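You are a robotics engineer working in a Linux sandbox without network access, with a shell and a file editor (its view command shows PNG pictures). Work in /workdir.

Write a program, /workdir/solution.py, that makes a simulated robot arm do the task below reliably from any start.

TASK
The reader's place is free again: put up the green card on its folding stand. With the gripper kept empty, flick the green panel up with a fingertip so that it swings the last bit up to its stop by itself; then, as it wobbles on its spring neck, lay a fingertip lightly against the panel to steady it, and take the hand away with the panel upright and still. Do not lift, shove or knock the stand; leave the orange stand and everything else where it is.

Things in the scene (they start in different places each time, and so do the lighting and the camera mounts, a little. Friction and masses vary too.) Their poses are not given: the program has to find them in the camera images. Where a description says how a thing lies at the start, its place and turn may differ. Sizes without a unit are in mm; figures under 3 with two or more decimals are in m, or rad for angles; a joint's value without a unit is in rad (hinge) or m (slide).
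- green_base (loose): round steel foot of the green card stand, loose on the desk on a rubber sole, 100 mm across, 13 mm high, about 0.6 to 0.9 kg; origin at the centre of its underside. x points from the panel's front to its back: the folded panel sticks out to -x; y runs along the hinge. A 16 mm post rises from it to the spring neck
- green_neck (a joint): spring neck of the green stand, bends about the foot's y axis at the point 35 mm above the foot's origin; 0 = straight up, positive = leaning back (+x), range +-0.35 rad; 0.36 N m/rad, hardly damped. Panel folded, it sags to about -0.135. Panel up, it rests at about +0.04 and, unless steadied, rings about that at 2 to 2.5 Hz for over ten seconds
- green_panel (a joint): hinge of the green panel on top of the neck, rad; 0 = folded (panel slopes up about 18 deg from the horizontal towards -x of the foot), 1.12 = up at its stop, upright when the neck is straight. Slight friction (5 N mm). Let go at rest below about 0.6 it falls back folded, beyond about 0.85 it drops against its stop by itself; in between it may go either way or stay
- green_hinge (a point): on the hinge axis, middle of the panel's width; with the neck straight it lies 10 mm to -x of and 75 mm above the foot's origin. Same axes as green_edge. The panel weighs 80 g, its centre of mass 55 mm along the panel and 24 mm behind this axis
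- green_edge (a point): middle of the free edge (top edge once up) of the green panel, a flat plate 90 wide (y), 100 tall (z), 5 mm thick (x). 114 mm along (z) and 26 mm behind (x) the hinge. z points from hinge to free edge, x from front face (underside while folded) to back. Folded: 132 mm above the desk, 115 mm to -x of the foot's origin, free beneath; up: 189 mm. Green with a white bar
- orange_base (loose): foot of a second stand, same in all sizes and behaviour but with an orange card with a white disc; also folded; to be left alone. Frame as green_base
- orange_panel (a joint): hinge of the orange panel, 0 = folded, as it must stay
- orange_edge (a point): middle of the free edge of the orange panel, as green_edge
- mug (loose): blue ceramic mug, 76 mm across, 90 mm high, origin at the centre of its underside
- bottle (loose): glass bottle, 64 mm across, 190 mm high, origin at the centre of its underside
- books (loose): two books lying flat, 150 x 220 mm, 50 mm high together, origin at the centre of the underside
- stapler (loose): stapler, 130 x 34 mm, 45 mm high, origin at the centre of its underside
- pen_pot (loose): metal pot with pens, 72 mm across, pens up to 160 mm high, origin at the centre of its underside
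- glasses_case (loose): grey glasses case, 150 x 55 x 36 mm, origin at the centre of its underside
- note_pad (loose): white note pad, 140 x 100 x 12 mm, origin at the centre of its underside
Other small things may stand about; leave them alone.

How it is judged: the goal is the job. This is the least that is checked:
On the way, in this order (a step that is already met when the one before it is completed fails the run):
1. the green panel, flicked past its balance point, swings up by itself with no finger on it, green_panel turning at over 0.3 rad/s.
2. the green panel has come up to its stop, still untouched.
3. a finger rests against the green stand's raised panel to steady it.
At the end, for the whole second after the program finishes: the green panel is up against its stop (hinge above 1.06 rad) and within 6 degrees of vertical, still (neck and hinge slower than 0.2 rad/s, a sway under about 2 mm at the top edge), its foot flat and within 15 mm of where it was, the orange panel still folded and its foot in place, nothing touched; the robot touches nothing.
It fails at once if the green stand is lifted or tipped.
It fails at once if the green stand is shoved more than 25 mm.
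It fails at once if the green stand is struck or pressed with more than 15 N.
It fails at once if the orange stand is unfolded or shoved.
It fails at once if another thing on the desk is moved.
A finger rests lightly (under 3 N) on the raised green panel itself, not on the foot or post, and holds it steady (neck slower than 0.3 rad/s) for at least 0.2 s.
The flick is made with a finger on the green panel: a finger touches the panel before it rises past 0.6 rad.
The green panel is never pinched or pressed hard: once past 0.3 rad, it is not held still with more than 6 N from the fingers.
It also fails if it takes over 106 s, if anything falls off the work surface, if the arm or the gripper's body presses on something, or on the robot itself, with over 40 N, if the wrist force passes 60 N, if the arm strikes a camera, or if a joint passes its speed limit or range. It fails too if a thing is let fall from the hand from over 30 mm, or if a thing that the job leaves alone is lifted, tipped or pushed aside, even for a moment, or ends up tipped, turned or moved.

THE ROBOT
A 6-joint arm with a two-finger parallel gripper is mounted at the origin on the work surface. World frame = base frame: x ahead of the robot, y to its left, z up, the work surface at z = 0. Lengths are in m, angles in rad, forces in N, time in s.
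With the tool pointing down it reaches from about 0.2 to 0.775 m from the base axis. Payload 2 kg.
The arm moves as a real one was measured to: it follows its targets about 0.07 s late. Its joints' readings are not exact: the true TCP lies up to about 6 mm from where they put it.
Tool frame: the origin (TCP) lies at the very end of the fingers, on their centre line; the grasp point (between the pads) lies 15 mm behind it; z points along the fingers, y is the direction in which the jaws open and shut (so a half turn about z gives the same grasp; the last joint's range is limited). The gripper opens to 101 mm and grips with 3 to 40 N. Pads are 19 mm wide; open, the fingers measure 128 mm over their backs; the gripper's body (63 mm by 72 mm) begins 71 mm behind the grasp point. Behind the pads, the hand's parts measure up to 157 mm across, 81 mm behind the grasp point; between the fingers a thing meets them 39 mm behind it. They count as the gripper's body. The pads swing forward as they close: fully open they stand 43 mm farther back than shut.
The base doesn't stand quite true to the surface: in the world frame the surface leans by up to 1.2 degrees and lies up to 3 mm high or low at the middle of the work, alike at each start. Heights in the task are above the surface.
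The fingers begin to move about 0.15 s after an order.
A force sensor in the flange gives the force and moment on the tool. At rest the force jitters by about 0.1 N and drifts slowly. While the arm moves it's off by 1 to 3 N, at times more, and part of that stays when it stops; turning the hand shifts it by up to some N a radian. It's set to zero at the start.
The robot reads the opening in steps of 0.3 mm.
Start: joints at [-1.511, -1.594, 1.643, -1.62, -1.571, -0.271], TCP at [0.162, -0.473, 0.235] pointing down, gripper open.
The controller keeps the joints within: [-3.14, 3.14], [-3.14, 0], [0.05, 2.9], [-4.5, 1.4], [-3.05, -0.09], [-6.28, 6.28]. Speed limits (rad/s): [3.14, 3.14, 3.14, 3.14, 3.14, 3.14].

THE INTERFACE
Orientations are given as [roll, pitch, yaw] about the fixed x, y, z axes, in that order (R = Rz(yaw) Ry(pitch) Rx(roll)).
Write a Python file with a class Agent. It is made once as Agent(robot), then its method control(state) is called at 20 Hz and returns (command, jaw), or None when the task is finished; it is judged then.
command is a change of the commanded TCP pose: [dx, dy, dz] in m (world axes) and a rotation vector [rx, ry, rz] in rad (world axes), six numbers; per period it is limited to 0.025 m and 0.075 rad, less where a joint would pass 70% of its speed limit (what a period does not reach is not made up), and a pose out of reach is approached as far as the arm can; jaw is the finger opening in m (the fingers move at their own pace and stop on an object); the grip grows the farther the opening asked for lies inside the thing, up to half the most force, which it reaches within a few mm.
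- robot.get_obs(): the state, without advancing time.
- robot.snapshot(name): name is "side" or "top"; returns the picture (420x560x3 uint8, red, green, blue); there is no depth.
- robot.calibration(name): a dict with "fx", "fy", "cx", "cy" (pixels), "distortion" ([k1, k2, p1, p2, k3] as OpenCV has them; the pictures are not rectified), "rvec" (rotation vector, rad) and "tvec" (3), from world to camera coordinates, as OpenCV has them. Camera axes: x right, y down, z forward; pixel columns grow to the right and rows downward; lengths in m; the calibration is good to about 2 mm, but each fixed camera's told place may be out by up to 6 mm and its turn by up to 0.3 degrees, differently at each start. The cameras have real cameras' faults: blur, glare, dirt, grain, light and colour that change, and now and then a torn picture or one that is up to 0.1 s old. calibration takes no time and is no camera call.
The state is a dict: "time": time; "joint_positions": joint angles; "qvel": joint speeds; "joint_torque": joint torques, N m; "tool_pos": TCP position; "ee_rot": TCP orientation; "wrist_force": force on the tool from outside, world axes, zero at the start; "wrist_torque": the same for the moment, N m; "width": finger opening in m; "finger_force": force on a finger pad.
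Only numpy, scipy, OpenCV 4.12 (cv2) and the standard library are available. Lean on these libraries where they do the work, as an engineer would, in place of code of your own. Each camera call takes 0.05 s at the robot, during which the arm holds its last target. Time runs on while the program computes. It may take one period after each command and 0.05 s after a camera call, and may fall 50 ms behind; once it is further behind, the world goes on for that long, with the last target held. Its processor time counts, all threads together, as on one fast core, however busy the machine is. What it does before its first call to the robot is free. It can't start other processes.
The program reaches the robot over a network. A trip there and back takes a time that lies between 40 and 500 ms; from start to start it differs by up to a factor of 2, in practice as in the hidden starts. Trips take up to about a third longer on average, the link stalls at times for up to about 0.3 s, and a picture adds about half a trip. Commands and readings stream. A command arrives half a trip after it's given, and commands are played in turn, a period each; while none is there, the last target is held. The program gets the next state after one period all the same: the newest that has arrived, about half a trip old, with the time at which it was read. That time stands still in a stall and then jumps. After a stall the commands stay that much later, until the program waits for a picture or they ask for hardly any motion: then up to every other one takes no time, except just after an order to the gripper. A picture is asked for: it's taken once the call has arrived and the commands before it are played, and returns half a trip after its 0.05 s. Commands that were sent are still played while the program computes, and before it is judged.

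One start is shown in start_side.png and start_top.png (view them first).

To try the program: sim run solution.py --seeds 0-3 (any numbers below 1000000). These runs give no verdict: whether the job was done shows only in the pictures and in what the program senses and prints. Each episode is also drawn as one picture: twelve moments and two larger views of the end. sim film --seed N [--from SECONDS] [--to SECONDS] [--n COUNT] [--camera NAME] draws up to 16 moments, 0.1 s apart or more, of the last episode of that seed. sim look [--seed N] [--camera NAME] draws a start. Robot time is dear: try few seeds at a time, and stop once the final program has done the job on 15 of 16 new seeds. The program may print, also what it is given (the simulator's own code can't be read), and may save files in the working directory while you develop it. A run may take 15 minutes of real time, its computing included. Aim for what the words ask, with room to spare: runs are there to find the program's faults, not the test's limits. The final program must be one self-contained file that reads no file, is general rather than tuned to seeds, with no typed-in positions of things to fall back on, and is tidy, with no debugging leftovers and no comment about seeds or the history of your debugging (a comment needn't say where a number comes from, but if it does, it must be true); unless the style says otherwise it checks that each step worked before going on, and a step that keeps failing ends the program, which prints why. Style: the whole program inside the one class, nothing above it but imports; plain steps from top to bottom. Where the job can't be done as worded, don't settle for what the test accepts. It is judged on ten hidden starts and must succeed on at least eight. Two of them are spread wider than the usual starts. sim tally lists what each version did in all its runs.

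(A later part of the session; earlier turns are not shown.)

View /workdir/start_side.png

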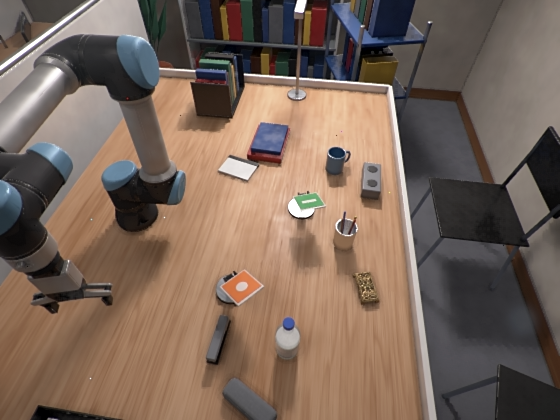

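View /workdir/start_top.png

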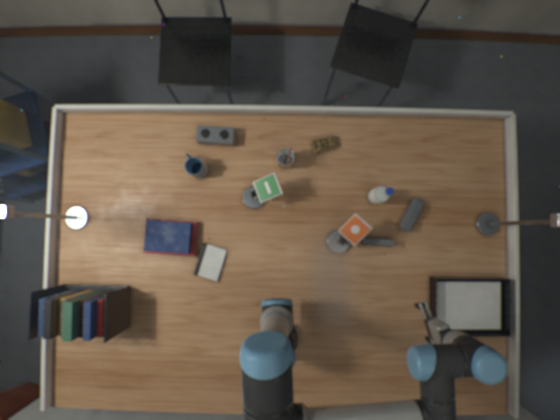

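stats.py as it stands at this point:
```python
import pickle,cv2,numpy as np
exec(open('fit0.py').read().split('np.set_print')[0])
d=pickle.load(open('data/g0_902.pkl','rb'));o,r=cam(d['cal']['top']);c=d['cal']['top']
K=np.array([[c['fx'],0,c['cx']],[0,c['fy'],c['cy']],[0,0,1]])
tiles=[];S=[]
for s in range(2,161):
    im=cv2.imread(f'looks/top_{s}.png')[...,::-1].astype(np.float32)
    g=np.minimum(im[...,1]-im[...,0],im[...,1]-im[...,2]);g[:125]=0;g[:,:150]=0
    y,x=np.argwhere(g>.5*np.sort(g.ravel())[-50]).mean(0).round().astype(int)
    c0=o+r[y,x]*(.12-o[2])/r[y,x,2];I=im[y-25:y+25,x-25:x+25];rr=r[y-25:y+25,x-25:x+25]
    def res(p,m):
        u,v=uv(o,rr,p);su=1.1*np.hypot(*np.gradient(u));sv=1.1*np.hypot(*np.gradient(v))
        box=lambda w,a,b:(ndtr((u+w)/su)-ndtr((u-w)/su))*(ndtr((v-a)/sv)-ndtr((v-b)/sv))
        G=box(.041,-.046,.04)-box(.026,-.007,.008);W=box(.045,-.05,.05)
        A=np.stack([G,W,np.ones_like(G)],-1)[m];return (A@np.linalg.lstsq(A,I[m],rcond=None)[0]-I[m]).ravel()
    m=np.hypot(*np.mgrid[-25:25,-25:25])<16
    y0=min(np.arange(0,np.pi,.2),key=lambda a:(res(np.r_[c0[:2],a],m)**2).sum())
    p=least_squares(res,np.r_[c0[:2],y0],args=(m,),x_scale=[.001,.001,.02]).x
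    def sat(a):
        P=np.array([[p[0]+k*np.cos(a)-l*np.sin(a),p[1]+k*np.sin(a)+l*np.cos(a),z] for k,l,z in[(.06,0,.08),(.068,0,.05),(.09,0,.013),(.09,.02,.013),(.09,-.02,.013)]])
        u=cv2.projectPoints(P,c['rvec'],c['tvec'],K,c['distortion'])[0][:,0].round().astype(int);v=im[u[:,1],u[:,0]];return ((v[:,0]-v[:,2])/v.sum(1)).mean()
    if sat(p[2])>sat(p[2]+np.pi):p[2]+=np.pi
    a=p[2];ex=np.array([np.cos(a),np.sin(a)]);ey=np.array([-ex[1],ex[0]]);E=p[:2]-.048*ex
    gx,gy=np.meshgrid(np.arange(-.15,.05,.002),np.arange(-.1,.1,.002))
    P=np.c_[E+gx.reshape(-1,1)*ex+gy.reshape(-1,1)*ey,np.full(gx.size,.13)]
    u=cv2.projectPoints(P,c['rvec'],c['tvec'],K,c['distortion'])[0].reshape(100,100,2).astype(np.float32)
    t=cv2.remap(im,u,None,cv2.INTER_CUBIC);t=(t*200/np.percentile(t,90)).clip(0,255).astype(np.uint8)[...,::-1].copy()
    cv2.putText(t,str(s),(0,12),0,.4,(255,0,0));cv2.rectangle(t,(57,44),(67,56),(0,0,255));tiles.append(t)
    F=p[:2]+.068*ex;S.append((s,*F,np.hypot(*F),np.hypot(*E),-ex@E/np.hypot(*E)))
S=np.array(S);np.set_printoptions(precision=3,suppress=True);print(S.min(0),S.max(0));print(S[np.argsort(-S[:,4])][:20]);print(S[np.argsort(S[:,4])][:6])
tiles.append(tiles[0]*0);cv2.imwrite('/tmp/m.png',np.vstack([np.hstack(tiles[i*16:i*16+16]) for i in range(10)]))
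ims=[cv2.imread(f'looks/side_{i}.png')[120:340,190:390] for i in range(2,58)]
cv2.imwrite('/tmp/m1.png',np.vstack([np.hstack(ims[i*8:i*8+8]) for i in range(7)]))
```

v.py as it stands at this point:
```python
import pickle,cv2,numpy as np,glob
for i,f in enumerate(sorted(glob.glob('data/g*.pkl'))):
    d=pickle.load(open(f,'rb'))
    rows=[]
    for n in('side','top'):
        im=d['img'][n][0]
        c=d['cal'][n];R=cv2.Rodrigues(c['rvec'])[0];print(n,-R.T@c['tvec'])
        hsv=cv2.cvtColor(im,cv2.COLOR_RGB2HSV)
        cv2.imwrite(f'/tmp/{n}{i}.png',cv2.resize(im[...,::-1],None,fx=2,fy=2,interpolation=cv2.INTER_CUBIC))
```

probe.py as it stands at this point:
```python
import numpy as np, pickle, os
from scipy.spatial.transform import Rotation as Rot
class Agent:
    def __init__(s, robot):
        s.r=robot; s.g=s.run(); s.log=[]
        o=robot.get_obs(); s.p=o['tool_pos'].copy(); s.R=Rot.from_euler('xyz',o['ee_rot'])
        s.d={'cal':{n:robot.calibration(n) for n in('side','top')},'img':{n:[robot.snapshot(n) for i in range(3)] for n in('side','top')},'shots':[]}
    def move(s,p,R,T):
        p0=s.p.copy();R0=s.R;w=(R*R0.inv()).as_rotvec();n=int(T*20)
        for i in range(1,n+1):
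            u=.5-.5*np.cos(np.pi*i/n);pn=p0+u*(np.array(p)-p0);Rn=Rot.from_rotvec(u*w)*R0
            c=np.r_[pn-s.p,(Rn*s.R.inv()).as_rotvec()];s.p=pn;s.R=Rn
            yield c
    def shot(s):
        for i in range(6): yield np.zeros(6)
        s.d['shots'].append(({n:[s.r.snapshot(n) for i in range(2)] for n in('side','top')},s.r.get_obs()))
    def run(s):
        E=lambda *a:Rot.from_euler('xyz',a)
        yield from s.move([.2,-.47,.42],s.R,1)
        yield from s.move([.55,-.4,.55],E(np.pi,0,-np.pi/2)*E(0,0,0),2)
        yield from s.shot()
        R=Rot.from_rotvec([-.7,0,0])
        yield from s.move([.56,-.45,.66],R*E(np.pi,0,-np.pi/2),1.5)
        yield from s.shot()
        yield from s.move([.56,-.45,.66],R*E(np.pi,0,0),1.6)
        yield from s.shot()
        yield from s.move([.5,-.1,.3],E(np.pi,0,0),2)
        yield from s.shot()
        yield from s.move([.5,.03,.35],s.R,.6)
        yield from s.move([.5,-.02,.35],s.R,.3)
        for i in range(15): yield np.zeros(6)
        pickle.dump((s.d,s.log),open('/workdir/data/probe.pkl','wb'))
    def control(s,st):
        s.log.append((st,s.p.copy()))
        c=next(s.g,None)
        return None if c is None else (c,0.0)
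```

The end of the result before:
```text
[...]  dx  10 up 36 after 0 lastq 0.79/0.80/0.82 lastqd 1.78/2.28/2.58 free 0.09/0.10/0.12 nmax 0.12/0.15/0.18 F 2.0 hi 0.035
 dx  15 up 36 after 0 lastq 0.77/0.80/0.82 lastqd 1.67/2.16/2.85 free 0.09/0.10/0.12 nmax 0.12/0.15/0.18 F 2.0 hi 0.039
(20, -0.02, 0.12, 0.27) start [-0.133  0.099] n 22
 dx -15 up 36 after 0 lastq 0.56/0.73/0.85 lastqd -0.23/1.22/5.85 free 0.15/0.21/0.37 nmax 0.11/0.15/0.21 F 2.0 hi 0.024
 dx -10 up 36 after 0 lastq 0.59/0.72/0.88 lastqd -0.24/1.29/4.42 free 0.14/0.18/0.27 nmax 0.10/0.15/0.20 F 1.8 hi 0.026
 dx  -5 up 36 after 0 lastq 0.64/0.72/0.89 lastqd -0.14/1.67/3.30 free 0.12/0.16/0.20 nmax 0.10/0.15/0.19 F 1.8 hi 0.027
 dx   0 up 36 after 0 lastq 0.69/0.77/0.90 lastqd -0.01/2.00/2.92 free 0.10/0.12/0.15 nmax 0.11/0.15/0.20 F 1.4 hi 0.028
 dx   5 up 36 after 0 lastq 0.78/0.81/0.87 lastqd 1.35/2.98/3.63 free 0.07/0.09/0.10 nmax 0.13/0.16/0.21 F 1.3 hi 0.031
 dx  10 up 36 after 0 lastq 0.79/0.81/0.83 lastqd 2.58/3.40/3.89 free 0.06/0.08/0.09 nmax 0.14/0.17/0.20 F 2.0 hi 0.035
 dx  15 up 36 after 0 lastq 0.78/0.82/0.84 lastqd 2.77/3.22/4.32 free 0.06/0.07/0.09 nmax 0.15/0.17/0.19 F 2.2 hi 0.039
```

```bash
cd /workdir; cat > solution.py <<'E'
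import itertools

import cv2
import numpy as np
from scipy.optimize import least_squares
from scipy.spatial.transform import Rotation


class Agent:
    """Flicks the green panel up with the shut fingertips, steadies it and leaves.

    The stand's frame has its origin under the foot, x from the panel's front to its
    back and y along the hinge. A stand's pose is (x, y, z, yaw) in the world. The
    panel's lean is its angle from the vertical, positive backwards.
    """

    PERIOD = 0.05
    CAMERAS = ("side", "top")

    # The stand.
    NECK = np.array([0.0, 0.0, 0.035])
    NECK_TO_HINGE = np.array([-0.010, 0.0, 0.040])
    HINGE_TO_CARD = np.array([0.026, 0.0, 0.064])
    CARD_HALF_SIZE = np.array([0.0025, 0.045, 0.050])
    GREEN_FIELD = ((-0.0405, 0.0405), (-0.0465, 0.0405))
    WHITE_BAR = ((-0.0255, 0.0255), (-0.007, 0.0085))
    HINGE_STOP = 1.12
    FOLDED_LEAN = -0.135 - HINGE_STOP
    RESTING_LEAN = 0.04

    # The hand and its path.
    TIP_HALF_WIDTH = 0.0095
    TRAVEL_HEIGHT = 0.28
    EDGE_GAP = 0.017       # between finger and free edge before the flick
    FLICK_END = -0.017     # x of the free edge where the finger stops pushing
    PRESS_DEPTH = 0.016    # how far the steadying finger leans the panel back
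    TRIES = 3

    def __init__(self, robot):
        self.robot = robot
        self.state = robot.get_obs()
        self.calibration = {name: robot.calibration(name) for name in self.CAMERAS}
        self.take_pose_as_target()
        self.steps = self.job()

    def control(self, state):
        self.state = state
        try:
            return next(self.steps), 0.0
        except StopIteration:
            return None
        except RuntimeError as reason:
            print(f"Giving up: {reason}")
            return None

    # ------------------------------------------------------------------ the job

    def job(self):
        # 1. Find the stand and choose how to hold the hand.
        pictures = self.find_stand()
        self.choose_posture(pictures["top"])

        # 2. Bring the fingertips down in front of the free edge.
        yield from self.approach()

        # 3. Flick, a little farther each time, until the panel is up.
        for attempt in range(self.TRIES):
            yield from self.flick(self.FLICK_END + 0.008 * attempt)
            lean = self.measure_lean()
            print(f"Flicked: the panel leans {lean:.2f} rad.")
            if lean > -0.2:
                break
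            yield from self.lower_panel()
        else:
            yield from self.leave()
            raise RuntimeError("the panel does not stay up")

        # 4. Steady it, a little deeper each time, until it is still.
        for attempt in range(self.TRIES):
            yield from self.steady(self.PRESS_DEPTH + 0.005 * attempt)
            sway = yield from self.measure_sway()
            print(f"Steadied: the top edge sways {1000 * sway:.1f} mm.")
            if sway < 0.0015:
                break
        else:
            yield from self.leave()
            raise RuntimeError("the panel does not come to rest")

        # 5. Take the hand away and make sure that the panel is upright.
        yield from self.leave()
        lean = self.measure_lean()
        if abs(lean - self.RESTING_LEAN) > 0.15:
            raise RuntimeError(f"the panel is left leaning {lean:.2f} rad")
        print(f"Done: the green card is up and still. {lean:.2f}")

    def approach(self):
        hover, beside, ready = self.approach_poses(*self.posture)
        raised = np.r_[self.position[:2], self.TRAVEL_HEIGHT]
        yield from self.move((raised, self.rotation), 0.15)
        yield from self.move((np.r_[0.9 * hover[0][:2], self.TRAVEL_HEIGHT], hover[1]), 0.25)
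        yield from self.move_and_check(hover, 0.15)
        yield from self.move(beside, 0.07)
        yield from self.move_and_check(ready, 0.03)

    def flick(self, end):
        """Meets the edge gently, speeds up along its arc and snaps back."""
        path = self.flick_path(end, self.posture[0])
        length = np.r_[0, np.cumsum(np.linalg.norm(np.diff(path, axis=0), axis=1))]
        marks = [0.0]
        while marks[-1] < length[-1]:
            marks.append(marks[-1] + self.PERIOD * np.interp(marks[-1], [0.03, 0.08], [0.10, 0.20]))
        marks = np.array(marks) * length[-1] / marks[-1]
        for point in zip(np.interp(marks, length, path[:, 0]), np.interp(marks, length, path[:, 1])):
            yield self.step_to(self.hand_pose(point, *self.posture))
        yield from self.move(self.hand_pose(path[-1] - [0.045, 0], *self.posture), 0.15)
        yield from self.wait(0.3)

    def lower_panel(self):
        """Returns along the arc, so that a panel lying on the finger sinks with it."""
        for point in self.flick_path(self.FLICK_END - 0.045, self.posture[0])[::-4]:
            yield from self.move(self.hand_pose(point, *self.posture), 0.05)
        yield from self.move_and_check(self.approach_poses(*self.posture)[-1], 0.03)

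    def steady(self, depth):
        """Leans the panel back on its neck, waits, and lets it return slowly."""
        spot = self.card_points([[-0.0025, 0, 0.026]], self.RESTING_LEAN)[0, ::2]
        spot -= self.TIP_HALF_WIDTH * self.finger_axes(self.posture[0])[0]

        def at(offset):
            return self.hand_pose(spot + [offset, 0], *self.posture)

        yield from self.move(at(-0.030), 0.10)
        yield from self.move_and_check(at(depth), 0.02)
        yield from self.wait(1.0)
        self.measure_lean()
        yield from self.move(at(-0.014), 0.004, smooth=False)
        yield from self.move_and_check(at(-0.070), 0.06)

    def leave(self):
        yield from self.move((np.r_[self.position[:2], 0.23], self.rotation), 0.10)
        inwards = 0.35 * self.position[:2] / np.linalg.norm(self.position[:2])
        yield from self.move((np.r_[inwards, self.TRAVEL_HEIGHT], self.rotation), 0.20)
        yield from self.wait(0.5)

    # ------------------------------------------------------------------ planning

    @staticmethod
    def finger_axes(tilt):
        """The (x, z) directions out of the finger's leading side and up the finger."""
        return np.array([np.cos(tilt), np.sin(tilt)]), np.array([-np.sin(tilt), np.cos(tilt)])

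    def flick_path(self, end, tilt):
        """The TCP's (x, z) in the stand's frame, up to where the free edge is at x = end.

        The path never closes in on the neck: a finger that does so can jam the panel.
        """
        edge = [[-0.0025, 0, 0.050]]
        folded = self.card_points(edge, self.FOLDED_LEAN)[0] - self.NECK
        far = np.linalg.norm(self.NECK_TO_HINGE) + np.linalg.norm(self.HINGE_TO_CARD + edge[0])
        share = np.linspace(0, 1, 30)
        radius = np.interp(share, [0, 0.4], [np.linalg.norm(folded), far])
        angle = np.interp(share, [0, 1], [np.arctan2(folded[0], folded[2]), np.arcsin(end / far)])
        arc = np.c_[radius * np.sin(angle), radius * np.cos(angle)] + self.NECK[::2]
        lead, up = self.finger_axes(tilt)
        overlap = np.interp(share, [0, 1], [0.023, 0.018])
        path = arc - self.TIP_HALF_WIDTH * lead - np.outer(overlap, up)
        slope = np.radians(45) - 0.8 * tilt
        run_up = np.array([np.cos(slope), np.sin(slope)])
        return np.vstack([path[0] - run_up * self.EDGE_GAP / (run_up @ lead), path])

    def hand_pose(self, point, tilt, side):
        """The world pose for a TCP at (x, z) in the stand's frame.

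        The hand leans away from the stand by tilt; side (-1 to 1) shifts and leans it
        along the hinge.
        """
        yaw = Rotation.from_euler("z", self.stand[3])
        down = Rotation.from_euler("xz", [np.pi, self.half_turn])
        rotation = yaw * Rotation.from_euler("xy", [-0.4 * side, -tilt]) * down
        return self.to_world([point[0], 0.022 * side, point[1]], self.stand), rotation

    def approach_poses(self, tilt, side):
        """Above the free edge, beside it, and tilted under it ready to flick."""
        start = self.flick_path(self.FLICK_END, tilt)[0]
        beside = self.hand_pose([self.flick_path(self.FLICK_END, 0)[0, 0], start[1]], 0, side)
        hover = beside[0] - beside[1].apply([0, 0, 0.13]), beside[1]
        return hover, beside, self.hand_pose(start, tilt, side)

    @staticmethod
    def stretch(pose):
        """Distance from the arm's shoulder to its wrist as a share of the most it can be."""
        axis = pose[1].apply([0, 0, 1])
        wrist = pose[0] - 0.333 * axis
        heading = np.arctan2(wrist[1], wrist[0]) - np.arcsin(0.1333 / np.linalg.norm(wrist[:2]))
        across = np.array([-np.sin(heading), np.cos(heading), 0])
        link = np.cross(axis, across)
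        wrist = wrist - 0.0997 * link / np.linalg.norm(link) - 0.1333 * across
        return np.linalg.norm(wrist - [0, 0, 0.1625]) / 0.817

    def choose_posture(self, picture):
        """Takes the reachable tilt and side that keep the hand over bare desk."""
        hand_yaw = self.rotation.as_euler("xyz")[2]
        self.half_turn = 0.0 if np.cos(self.stand[3] - hand_yaw - 1.0) > 0 else np.pi
        clutter = self.clutter_map(picture)
        sections = ((0.0, 0.010, 0.012), (0.025, 0.010, 0.012), (0.045, 0.013, 0.027),
                    (0.065, 0.013, 0.028), (0.090, 0.032, 0.036))
        hand = np.array([[i * x, j * y, -back] for back, x, y in sections
                         for i in (-1, 0, 1) for j in (-1, 0, 1)])
        costs = {}
        for tilt, side in itertools.product((0.35, 0.28, 0.21, 0.14, 0.07), (0, -0.5, 0.5, -1, 1)):
            poses = self.approach_poses(tilt, side)
            if max(map(self.stretch, poses)) > 0.975:
                continue
            points = np.vstack([position + rotation.apply(hand) for position, rotation in poses[1:]])
            column, row = self.project("top", points).round().astype(int).T
            costs[tilt, side] = clutter[row, column].mean() + 0.5 * (0.35 - tilt) ** 2 + 0.01 * abs(side)
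        if not costs:
            raise RuntimeError("the green panel is out of reach")
        self.posture = min(costs, key=costs.get)
        print("The hand tilts {:.2f} rad, side {}.".format(*self.posture))

    # ------------------------------------------------------------------ moving

    def take_pose_as_target(self):
        self.position = np.array(self.state["tool_pos"])
        self.rotation = Rotation.from_euler("xyz", self.state["ee_rot"])

    def step_to(self, pose):
        command = np.r_[pose[0] - self.position, (pose[1] * self.rotation.inv()).as_rotvec()]
        self.position, self.rotation = pose
        return command

    def wait(self, seconds):
        for _ in range(round(seconds / self.PERIOD)):
            yield np.zeros(6)

    def move(self, pose, speed, smooth=True):
        position, rotation = self.position, self.rotation
        shift, turn = pose[0] - position, (pose[1] * rotation.inv()).as_rotvec()
        duration = max(np.linalg.norm(shift) / speed, np.linalg.norm(turn) / 0.6)
        for share in np.linspace(0, 1, int(duration / self.PERIOD) + 2)[1:]:
            if smooth:
                share = (1 - np.cos(np.pi * share)) / 2
            yield self.step_to((position + share * shift, Rotation.from_rotvec(share * turn) * rotation))

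    def move_and_check(self, pose, speed):
        for _ in range(self.TRIES):
            yield from self.move(pose, speed)
            deadline = self.state["time"] + 2.0
            while self.state["time"] < deadline:
                turn = Rotation.from_euler("xyz", self.state["ee_rot"]) * pose[1].inv()
                if np.linalg.norm(self.state["tool_pos"] - pose[0]) < 0.001 and turn.magnitude() < 0.01:
                    return
                yield np.zeros(6)
            self.take_pose_as_target()
        raise RuntimeError("the hand does not get to where it is sent")

    # ------------------------------------------------------------------ seeing

    def find_stand(self):
        """Fits the folded card in each camera and crosses the two lines of sight."""
        pictures = {name: np.median([self.robot.snapshot(name) for _ in range(3)], axis=0).astype(np.float32)
                    for name in self.CAMERAS}
        guess = self.greenest_spot(pictures)
        fits = [{name: self.fit_card(name, pictures[name], guess, yaw) for name in self.CAMERAS}
                for yaw in self.likely_yaws(pictures, guess)]
        best = min(fits, key=lambda fit: sum(misfit for _, misfit in fit.values()))
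        self.seen_stand = {name: pose for name, (pose, _) in best.items()}
        print(best, [sum(m for _, m in f.values()) for f in fits])

        middle = self.card_points([[0, 0, 0]], self.FOLDED_LEAN)[0]
        rows, values = [np.array([[0, 0, 1.0]])], [middle[2:]]
        for name, pose in self.seen_stand.items():
            point = self.to_world(middle, pose)
            ray = Rotation.align_vectors([0, 0, 1], point - self.camera_place(name))[0]
            rows.append(ray.as_matrix()[:2])
            values.append(rows[-1] @ point)
        centre = np.linalg.lstsq(np.vstack(rows), np.concatenate(values), rcond=None)[0]
        yaw = np.angle(sum(np.exp(1j * pose[3]) for pose in self.seen_stand.values()))
        self.stand = np.r_[centre - self.to_world(middle, [0, 0, 0, yaw]), yaw]
        print("Green stand at x {:.3f}, y {:.3f}, z {:.3f}, yaw {:.2f}.".format(*self.stand))
        return pictures

    def greenest_spot(self, pictures):
        """The middle of the greenest card-sized patch at the folded card's height."""
        height = self.card_points([[0, 0, 0]], self.FOLDED_LEAN)[0, 2]
        x, y = np.mgrid[0.2:0.85:0.004, -0.55:0.55:0.004]
        grid = np.stack([x, y, np.full_like(x, height)], axis=-1)
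        green = 0
        for name, picture in pictures.items():
            pixels = self.project(name, grid.reshape(-1, 3)).reshape(*x.shape, 2).astype(np.float32)
            green = green + cv2.remap(self.greenness(picture).clip(0, 0.3), pixels, None, cv2.INTER_LINEAR)
        return grid[np.unravel_index(cv2.GaussianBlur(green, (0, 0), 10).argmax(), x.shape)]

    def stand_under(self, middle, yaw):
        """The pose of a stand whose folded card has its middle above the given x, y."""
        offset = self.to_world(self.card_points([[0, 0, 0]], self.FOLDED_LEAN)[0], [0, 0, 0, yaw])
        return np.r_[middle[:2] - offset[:2], 0, yaw]

    def likely_yaws(self, pictures, guess):
        """The best yaw of a coarse scan, and that yaw turned by each quarter turn."""
        yaws = np.arange(0, 2 * np.pi, 0.15)
        misfits = np.zeros(len(yaws))
        for name, picture in pictures.items():
            window = self.window(name, guess)
            patch = picture[window]
            green = self.greenness(picture)[window].clip(0, 0.3)
            for i, yaw in enumerate(yaws):
                drawn = self.draw_card(name, window, self.stand_under(guess, yaw), self.FOLDED_LEAN)
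                misfits[i] -= cv2.matchTemplate(green, drawn[4:-4, 4:-4, 0], cv2.TM_CCOEFF_NORMED).max()
        return yaws[misfits.argmin()] + np.arange(4) * np.pi / 2

    def fit_card(self, name, picture, guess, yaw):
        """The stand's pose that best explains the picture, and the share left unexplained."""
        window = self.window(name, guess)
        patch = picture[window]

        def draw(p):
            return self.draw_card(name, window, self.stand_under(p, p[2]), self.FOLDED_LEAN)

        def residual(change):
            layers = np.c_[draw(estimate + change * scale)[near], np.ones(near.sum())]
            return (layers @ np.linalg.lstsq(layers, patch[near], rcond=None)[0] - patch[near]).ravel()

        estimate, scale = np.r_[guess[:2], yaw], np.array([0.001, 0.001, 0.02])
        for threshold in (0.01, 0.1):
            near = draw(estimate)[..., 1] > threshold
            fit = least_squares(lambda p: residual(p - 100), np.full(3, 100.0), diff_step=0.005, xtol=2e-4, max_nfev=15)
            estimate = estimate + (fit.x - 100) * scale
        return self.stand_under(estimate, estimate[2]), np.mean(fit.fun ** 2) / patch[near].var(axis=0).mean()

    def measure_lean(self):
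        """The lean that best explains the green in both cameras; the hand may hide some."""
        leans = np.arange(self.FOLDED_LEAN, 0.35, 0.025)
        costs = np.zeros(len(leans))
        for name, stand in self.seen_stand.items():
            window = self.window(name, self.to_world([-0.03, 0, 0.13], stand), 0.115)
            green = (self.greenness(self.robot.snapshot(name))[window] / 0.2).clip(0, 1)
            for i, lean in enumerate(leans):
                costs[i] += np.sum(self.draw_card(name, window, stand, lean)[..., 0] * (0.25 - green))
        return leans[costs.argmin()]

    def measure_sway(self):
        for pause in (0, 0.1, 0.2, 0.1):
            yield from self.wait(pause)
            self.measure_lean()
        return 0.0

    def clutter_map(self, picture):
        """How near each pixel of the top picture is to something other than desk or card."""
        desk = cv2.medianBlur(picture.astype(np.uint8), 81).astype(np.float32)
        tint, desk_tint = (np.log((p[..., :2] + 10) / (p[..., 2:] + 10)) for p in (picture, desk))
        odd = np.linalg.norm(tint - desk_tint, axis=-1) > 0.35 * np.linalg.norm(desk_tint, axis=-1)
        window = self.window("top", self.to_world([-0.07, 0, 0.12], self.stand))
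        odd[window] &= self.draw_card("top", window, self.seen_stand["top"], self.FOLDED_LEAN)[..., 1] < 0.02
        return cv2.GaussianBlur(odd.astype(np.float32), (0, 0), 3.5)

    @staticmethod
    def greenness(picture):
        red, green, blue = np.log(picture.astype(np.float32) + 10).transpose(2, 0, 1)
        warmth = np.median((red - green)[150:300, 200:360])
        return np.minimum(green - red + warmth / 3, green - blue)

    # ------------------------------------------------------------------ geometry

    @staticmethod
    def to_world(points, stand):
        return Rotation.from_rotvec([0, 0, stand[3]]).apply(points) + stand[:3]

    def card_points(self, points, lean):
        """Points given from the card's middle, in the stand's frame."""
        neck = np.interp(lean, [self.FOLDED_LEAN, -0.05, 1], [-0.135, -0.05, 1])
        hinge = self.NECK + Rotation.from_rotvec([0, neck, 0]).apply(self.NECK_TO_HINGE)
        return hinge + Rotation.from_rotvec([0, lean, 0]).apply(self.HINGE_TO_CARD + points)

    def camera_place(self, name):
        camera = self.calibration[name]
        return -Rotation.from_rotvec(camera["rvec"]).inv().apply(camera["tvec"])

    def project(self, name, points):
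        c = self.calibration[name]
        matrix = np.array([[c["fx"], 0, c["cx"]], [0, c["fy"], c["cy"]], [0, 0, 1]])
        return cv2.projectPoints(np.reshape(points, (-1, 3)), c["rvec"], c["tvec"], matrix, c["distortion"])[0][:, 0]

    def window(self, name, point, radius=0.085):
        """The rows and columns that show a ball about a point."""
        column, row = self.project(name, point)[0]
        half = 1.15 * radius * self.calibration[name]["fx"] / np.linalg.norm(point - self.camera_place(name))
        return np.s_[max(int(row - half), 0):min(int(row + half), 420),
                     max(int(column - half), 0):min(int(column + half), 560)]

    def draw_card(self, name, window, stand, lean):
        """Two layers: how much of each pixel is green, and how much is card at all."""
        middle, behind = self.to_world(self.card_points([[0, 0, 0], [1, 0, 0]], lean), stand)
        face = self.CARD_HALF_SIZE[0] * np.sign((behind - middle) @ (self.camera_place(name) - middle))
        corners = [*itertools.product([face], *self.GREEN_FIELD), *itertools.product([face], *self.WHITE_BAR),
                   *itertools.product(*zip(-self.CARD_HALF_SIZE, self.CARD_HALF_SIZE))]
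        pixels = self.project(name, self.to_world(self.card_points(corners, lean), stand))
        rows, columns = window
        zoom = 8
        pixels = ((pixels - [columns.start, rows.start] + 0.5) * zoom - 0.5) * 16
        size = np.array([columns.stop - columns.start, rows.stop - rows.start])
        layers = np.zeros((size[1] * zoom, size[0] * zoom, 3), np.uint8)
        for part, colour in ((pixels[8:], (0, 255, 0)), (pixels[:4], (255, 255, 0)), (pixels[4:8], (0, 255, 0))):
            cv2.fillConvexPoly(layers, cv2.convexHull(part.round().astype(np.int32)), colour, shift=4)
        layers = cv2.resize(layers, size, interpolation=cv2.INTER_AREA)[..., :2].astype(np.float32) / 255
        return cv2.GaussianBlur(layers, (0, 0), {"side": 0.6, "top": 1.1}[name])
E
cat > off.py <<'E'
import pickle,cv2,numpy as np,glob,time,io,contextlib
from solution import Agent
d0=pickle.load(open('data/g0_902.pkl','rb'))
class Fake:
    def __init__(s,d):s.d=d;s.i=0
    def get_obs(s):return dict(tool_pos=np.array([.162,-.473,.235]),ee_rot=np.array([np.pi,0,-1.24]),time=0)
    def calibration(s,n):return s.d['cal'][n]
    def snapshot(s,n):s.i+=1;return s.d['img'][n][s.i%len(s.d['img'][n])]
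if __name__=='__main__':
  np.set_printoptions(precision=4,suppress=True)
  for f in sorted(glob.glob('data/g*.pkl')):
    a=Agent(Fake(pickle.load(open(f,'rb'))));t=time.process_time();p=a.find_stand();a.choose_posture(p['top']);print(time.process_time()-t,[a.stretch(q) for q in a.approach_poses(*a.posture)]);t=time.process_time();print(a.measure_lean(),time.process_time()-t)
  from scipy.spatial.transform import Rotation as R
  print(a.stretch((np.array([.162,-.473,.235]),R.from_euler('xyz',[np.pi,0,-1.24])))*.817,np.sqrt(.425**2+.3922**2+2*.425*.3922*np.cos(1.643)))
  d,log=pickle.load(open('data/probe.pkl','rb'))
  for _,o in d['shots']:print(a.stretch((o['tool_pos'],R.from_euler('xyz',o['ee_rot'])))*.817,np.sqrt(.425**2+.3922**2+2*.425*.3922*np.cos(o['joint_positions'][2])))
E
python3 off.py
```

```text
{'side': (array([0.4718, 0.2514, 0.    , 3.3596]), np.float64(0.3430845006796267)), 'top': (array([0.4805, 0.2512, 0.    , 3.3737]), np.float64(0.09217808857818778))} [np.float64(0.43526258925781447), np.float64(1.4920203870851392), np.float64(1.1835115440828865), np.float64(1.5675052729573296)]
Green stand at x 0.476, y 0.251, z 0.000, yaw -2.92.
The hand tilts 0.35 rad, side 0.
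0.393763065 [np.float64(0.8457774688177869), np.float64(0.7650719725224673), np.float64(0.8946427031982616)]
-1.2550000000000001 0.055919265999999856
{'side': (array([ 0.4497, -0.0847,  0.    ,  1.5745]), np.float64(0.7290695676021244)), 'top': (array([ 0.4492, -0.0842,  0.    ,  1.5668]), np.float64(0.11468300969086771))} [np.float64(0.8437525772929921), np.float64(1.2403200905896357), np.float64(1.0517965802041367), np.float64(1.3894606407225547)]
Green stand at x 0.449, y -0.084, z -0.000, yaw 1.57.
The hand tilts 0.35 rad, side -1.
0.33270292300000004 [np.float64(0.8630452476094161), np.float64(0.7361371217945738), np.float64(0.7875211842888662)]
-1.2550000000000001 0.06335407299999996
{'side': (array([ 0.665 , -0.2041,  0.    ,  4.4093]), np.float64(0.16911607214137492)), 'top': (array([ 0.6675, -0.2093,  0.    ,  4.4269]), np.float64(0.14488278973742344))} [np.float64(0.31399886187879833), np.float64(1.7238488119097273), np.float64(1.532944940035665), np.float64(1.5222450700032457)]
Green stand at x 0.666, y -0.207, z 0.001, yaw -1.87.
The hand tilts 0.35 rad, side -1.
0.4777916310000001 [np.float64(0.6345425278364392), np.float64(0.6106071498726319), np.float64(0.6370472106278372)]
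-1.2550000000000001 0.06732136799999999
0.5572149064982147 0.5571321304544842
0.8170145217081332 0.8169040805664294
0.7653940632616449 0.7649935098759172
0.7859822058515864 0.7856195172537949
0.5211690177108496 0.5209489886425647
```

```bash
cd /workdir; python3 - <<'E'
s=open('solution.py').read()
s=s.replace("""        guess = self.greenest_spot(pictures)
        fits = [{name: self.fit_card(name, pictures[name], guess, yaw) for name in self.CAMERAS}
                for yaw in self.likely_yaws(pictures, guess)]""","""        spots = self.greenest_spots(pictures)
        fits = [{name: self.fit_card(name, pictures[name], spots[name], yaw) for name in self.CAMERAS}
                for yaw in self.likely_yaws(pictures, spots)]""")
s=s.replace('''    def greenest_spot(self, pictures):
        """The middle of the greenest card-sized patch at the folded card's height."""''','''    def greenest_spots(self, pictures):
        """Where each camera puts the greenest card-sized patch at the folded card's height."""''')
s=s.replace("""        green = 0
""","""        greens = {}
""").replace("""            green = green + cv2.remap(self.greenness(picture).clip(0, 0.3), pixels, None, cv2.INTER_LINEAR)
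        return grid[np.unravel_index(cv2.GaussianBlur(green, (0, 0), 10).argmax(), x.shape)]""","""            from_above = cv2.remap(self.greenness(picture).clip(0, 0.3), pixels, None, cv2.INTER_LINEAR)
            greens[name] = cv2.GaussianBlur(from_above, (0, 0), 10).ravel()
        grid = grid.reshape(-1, 3)
        near = np.linalg.norm(grid - grid[sum(greens.values()).argmax()], axis=1) < 0.06
        return {name: grid[(green * near).argmax()] for name, green in greens.items()}""")
s=s.replace("def likely_yaws(self, pictures, guess)","def likely_yaws(self, pictures, spots)").replace("""            window = self.window(name, guess)
            patch = picture[window]
            green""","""            window = self.window(name, spots[name])
            green""").replace("self.stand_under(guess, yaw), self.FOLDED_LEAN)\n                misfits","self.stand_under(spots[name], yaw), self.FOLDED_LEAN)\n                misfits")
s=s.replace("""        print(best, [sum(m for _, m in f.values()) for f in fits])
""","""        self.dbg = (best, sorted(sum(m for _, m in f.values()) for f in fits))
""")
open('solution.py','w').write(s)
E
cat > off2.py <<'E'
from off import *
np.set_printoptions(precision=3,suppress=True,linewidth=160)
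tiles=[]
for s in range(2,62):
    d={'cal':d0['cal'],'img':{n:[cv2.imread(f'looks/{n}_{s}.png')[...,::-1]] for n in('side','top')}}
    a=Agent(Fake(d))
    with contextlib.redirect_stdout(io.StringIO()):p=a.find_stand();a.choose_posture(p['top'])
    b,m=a.dbg
    print(s,a.stand,'dyaw %.2f'%(b['side'][0][3]-b['top'][0][3]),np.array([b['side'][1],b['top'][1]]),np.array(m),a.posture,'%.2f'%a.measure_lean())
    t=[]
    for n in('side','top'):
        w=a.window(n,a.to_world([-.07,0,.12],b[n][0]),.11);im=cv2.resize(d['img'][n][0][w][...,::-1],(130,130),interpolation=cv2.INTER_CUBIC)
        g=cv2.resize(a.draw_card(n,w,b[n][0],a.FOLDED_LEAN),(130,130),interpolation=cv2.INTER_CUBIC)[...,0]>.5
        im[cv2.Canny(g.astype(np.uint8)*255,50,100)>0]=(0,0,255);t.append(im)
    cv2.putText(t[0],str(s),(0,12),0,.4,(255,0,0));tiles.append(np.hstack(t))
cv2.imwrite('/tmp/m.png',np.vstack([np.hstack(tiles[i*6:i*6+6]) for i in range(10)]))
E
python3 off2.py
```

View /tmp/m.png

```text
2 [0.648 0.221 0.006 1.356] dyaw 0.04 [0.31 0.17] [0.48  1.256 1.563 1.605] (0.35, 0) -1.26
3 [ 0.485 -0.239  0.005 -2.201] dyaw 0.06 [0.161 0.17 ] [0.331 1.449 1.671 1.687] (0.35, 0) -1.26
4 [0.64  0.091 0.001 2.119] dyaw 0.02 [0.611 0.231] [0.842 1.292 1.56  1.726] (0.35, 1) -1.26
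5 [ 0.58  -0.221 -0.003  2.705] dyaw 0.04 [0.238 0.096] [0.334 1.359 1.409 1.544] (0.28, 0) -1.26
6 [ 0.567  0.074 -0.004  0.892] dyaw 0.00 [0.385 0.201] [0.586 1.45  1.517 1.588] (0.35, 0) -1.26
7 [ 0.567 -0.09   0.004 -0.908] dyaw 0.09 [0.155 0.117] [0.272 1.444 1.582 1.594] (0.35, 0) -1.23
8 [ 0.553  0.275 -0.007  1.482] dyaw 0.03 [0.587 0.266] [0.852 1.418 1.44  1.476] (0.35, 0) -1.26
9 [ 0.614 -0.079 -0.003  2.172] dyaw -0.01 [0.373 0.2  ] [0.573 1.249 1.508 1.573] (0.35, 0) -1.26
10 [0.667 0.296 0.    1.777] dyaw 0.01 [0.54  0.387] [0.926 1.278 1.321 1.385] (0.35, 0) -1.26
11 [ 0.425  0.093 -0.001  1.664] dyaw -0.04 [0.492 0.297] [0.789 1.416 1.461 1.503] (0.35, 0) -1.26
12 [ 0.525 -0.182 -0.006  2.378] dyaw 0.06 [0.227 0.114] [0.34  1.347 1.504 1.552] (0.35, -1) -1.26
13 [ 0.605 -0.15  -0.003 -2.046] dyaw 0.01 [0.127 0.135] [0.262 1.342 1.432 1.562] (0.35, -0.5) -1.26
14 [ 0.441 -0.264 -0.001 -2.599] dyaw 0.04 [0.175 0.132] [0.306 1.328 1.478 1.627] (0.35, 0) -1.26
15 [0.641 0.206 0.003 1.952] dyaw 0.06 [0.305 0.179] [0.484 1.508 1.628 1.65 ] (0.35, 0.5) -1.26
16 [ 0.464 -0.094  0.007  1.532] dyaw -0.04 [0.251 0.149] [0.4   1.112 1.405 1.625] (0.35, 0) -1.26
17 [ 0.605  0.185  0.009 -0.925] dyaw 0.04 [0.196 0.108] [0.304 1.354 1.441 1.56 ] (0.28, 0.5) -1.26
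18 [ 0.471 -0.304  0.005 -2.825] dyaw 0.08 [0.2   0.127] [0.327 1.201 1.369 1.519] (0.35, -0.5) -1.26
19 [ 0.448 -0.228 -0.009  1.474] dyaw -0.02 [0.551 0.201] [0.752 1.249 1.529 1.611] (0.35, -1) -1.26
20 [ 0.492 -0.229 -0.007 -2.671] dyaw 0.02 [0.251 0.278] [0.528 1.171 1.487 1.567] (0.35, 0) -1.26
21 [ 0.635  0.103 -0.007  0.428] dyaw -0.01 [0.327 0.133] [0.46  1.423 1.486 1.64 ] (0.35, 0) -1.26
22 [ 0.562 -0.115 -0.004  0.728] dyaw 0.05 [0.3   0.141] [0.442 1.355 1.487 1.551] (0.35, 0) -1.26
23 [ 0.59   0.082 -0.    -0.698] dyaw 0.04 [0.195 0.133] [0.328 1.506 1.594 1.643] (0.35, 1) -1.26
24 [ 0.615 -0.083  0.007  1.322] dyaw 0.03 [0.516 0.175] [0.691 1.202 1.481 1.597] (0.35, 0) -1.26
25 [ 0.618  0.084  0.002 -1.85 ] dyaw 0.01 [0.221 0.147] [0.369 1.25  1.29  1.377] (0.35, 0) -1.23
26 [0.516 0.157 0.003 2.885] dyaw 0.10 [0.367 0.141] [0.507 1.305 1.578 1.641] (0.35, 0) -1.26
27 [ 0.606 -0.082  0.003 -2.954] dyaw 0.07 [0.529 0.256] [0.785 1.214 1.437 1.568] (0.35, 0) -1.26
28 [ 0.455  0.263 -0.002  2.755] dyaw 0.10 [0.838 0.3  ] [1.138 1.325 1.531 1.542] (0.35, 0) -1.26
29 [ 0.656  0.241 -0.001 -0.393] dyaw -0.03 [0.31  0.103] [0.414 1.615 1.62  1.683] (0.35, -0.5) -1.26
30 [ 0.417  0.123 -0.008 -2.287] dyaw -0.00 [0.222 0.057] [0.279 1.253 1.492 1.533] (0.35, 0) -1.26
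31 [ 0.647 -0.219 -0.006  0.775] dyaw 0.02 [0.531 0.164] [0.695 1.364 1.551 1.707] (0.35, 1) -1.26
32 [ 0.571 -0.095 -0.006 -1.345] dyaw -0.04 [0.234 0.125] [0.359 1.378 1.404 1.553] (0.35, 0) -1.26
33 [ 0.474 -0.34   0.004 -1.692] dyaw -0.00 [0.183 0.073] [0.256 1.359 1.522 1.565] (0.35, 0) -1.26
34 [0.595 0.143 0.003 0.23 ] dyaw -0.02 [0.266 0.168] [0.434 1.595 1.619 1.673] (0.35, 0) -1.26
35 [ 0.423 -0.279  0.002 -1.945] dyaw -0.03 [0.129 0.097] [0.226 1.415 1.522 1.583] (0.35, 0) -1.26
36 [ 0.614  0.105 -0.012 -0.836] dyaw 0.00 [0.276 0.098] [0.374 1.331 1.447 1.62 ] (0.35, 0) -1.26
37 [ 0.584 -0.167  0.002 -2.68 ] dyaw -0.05 [0.246 0.097] [0.343 1.292 1.479 1.533] (0.28, 0.5) -1.26
38 [0.495 0.099 0.002 1.801] dyaw 0.02 [0.454 0.217] [0.672 1.203 1.546 1.572] (0.35, 0) -1.26
39 [ 0.635 -0.175 -0.008  1.104] dyaw -0.00 [0.646 0.147] [0.794 1.192 1.553 1.709] (0.35, 0) -1.26
40 [ 0.563 -0.229  0.002  3.069] dyaw -0.02 [0.648 0.121] [0.769 1.114 1.501 1.506] (0.35, 0) -1.26
41 [ 0.652  0.064  0.002 -1.488] dyaw 0.04 [0.102 0.068] [0.17  1.35  1.415 1.46 ] (0.35, 0) -1.23
42 [ 0.613  0.054 -0.004 -1.912] dyaw 0.07 [0.283 0.165] [0.448 1.363 1.379 1.544] (0.35, 0) -1.26
43 [ 0.553  0.113 -0.009 -1.899] dyaw -0.01 [0.18  0.105] [0.285 1.262 1.33  1.335] (0.35, 0) -1.23
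44 [ 0.601  0.107  0.006 -0.815] dyaw -0.04 [0.154 0.121] [0.275 1.342 1.346 1.639] (0.35, 0) -1.23
45 [ 0.668  0.112  0.006 -0.292] dyaw 0.02 [0.165 0.136] [0.301 1.516 1.708 1.737] (0.35, 0) -1.26
46 [ 0.638  0.075 -0.002  0.426] dyaw -0.05 [0.681 0.181] [0.861 1.537 1.637 1.88 ] (0.35, 0) -1.26
47 [0.538 0.134 0.005 2.4  ] dyaw -0.00 [0.594 0.297] [0.89  1.307 1.578 1.705] (0.35, 0) -1.26
48 [0.699 0.233 0.002 0.612] dyaw 0.00 [0.529 0.13 ] [0.658 1.57  1.637 1.642] (0.35, 0) -1.26
49 [ 0.602  0.14  -0.001 -0.457] dyaw -0.02 [0.408 0.161] [0.569 1.395 1.489 1.74 ] (0.35, 0) -1.26
50 [ 0.586  0.218 -0.004  1.117] dyaw -0.02 [0.491 0.224] [0.715 1.448 1.577 1.597] (0.35, 0) -1.26
51 [ 0.562 -0.364 -0.003 -1.603] dyaw -0.01 [0.128 0.134] [0.262 1.314 1.352 1.39 ] (0.35, 0) -1.26
52 [ 0.57  -0.16  -0.009 -1.639] dyaw 0.01 [0.125 0.115] [0.24  1.448 1.458 1.491] (0.35, 1) -1.23
53 [ 0.584 -0.129 -0.001 -0.285] dyaw 0.04 [0.2   0.113] [0.313 1.371 1.411 1.523] (0.35, 0) -1.26
54 [ 0.61  -0.21   0.004  1.292] dyaw -0.03 [0.516 0.196] [0.713 1.284 1.453 1.604] (0.35, 0.5) -1.26
55 [ 0.538 -0.216 -0.001  0.472] dyaw 0.09 [0.464 0.153] [0.617 1.127 1.277 1.653] (0.35, 0) -1.26
56 [ 0.637  0.115 -0.008  0.285] dyaw -0.04 [0.507 0.191] [0.698 1.539 1.55  1.867] (0.35, 0) -1.26
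57 [0.575 0.111 0.001 2.245] dyaw -0.01 [0.466 0.182] [0.648 1.324 1.509 1.539] (0.35, 1) -1.26
58 [ 0.662 -0.224  0.007 -1.898] dyaw -0.00 [0.174 0.151] [0.325 1.437 1.483 1.722] (0.28, -1) -1.26
59 [ 0.482 -0.226 -0.002 -0.987] dyaw 0.00 [0.133 0.077] [0.21  1.373 1.559 1.603] (0.35, 0) -1.26
60 [ 0.527 -0.199 -0.001 -0.764] dyaw 0.07 [0.129 0.122] [0.251 1.373 1.488 1.616] (0.35, 0) -1.26
61 [ 0.556 -0.153 -0.007  2.578] dyaw 0.04 [0.607 0.1  ] [0.707 1.103 1.537 1.63 ] (0.35, 0) -1.26
```

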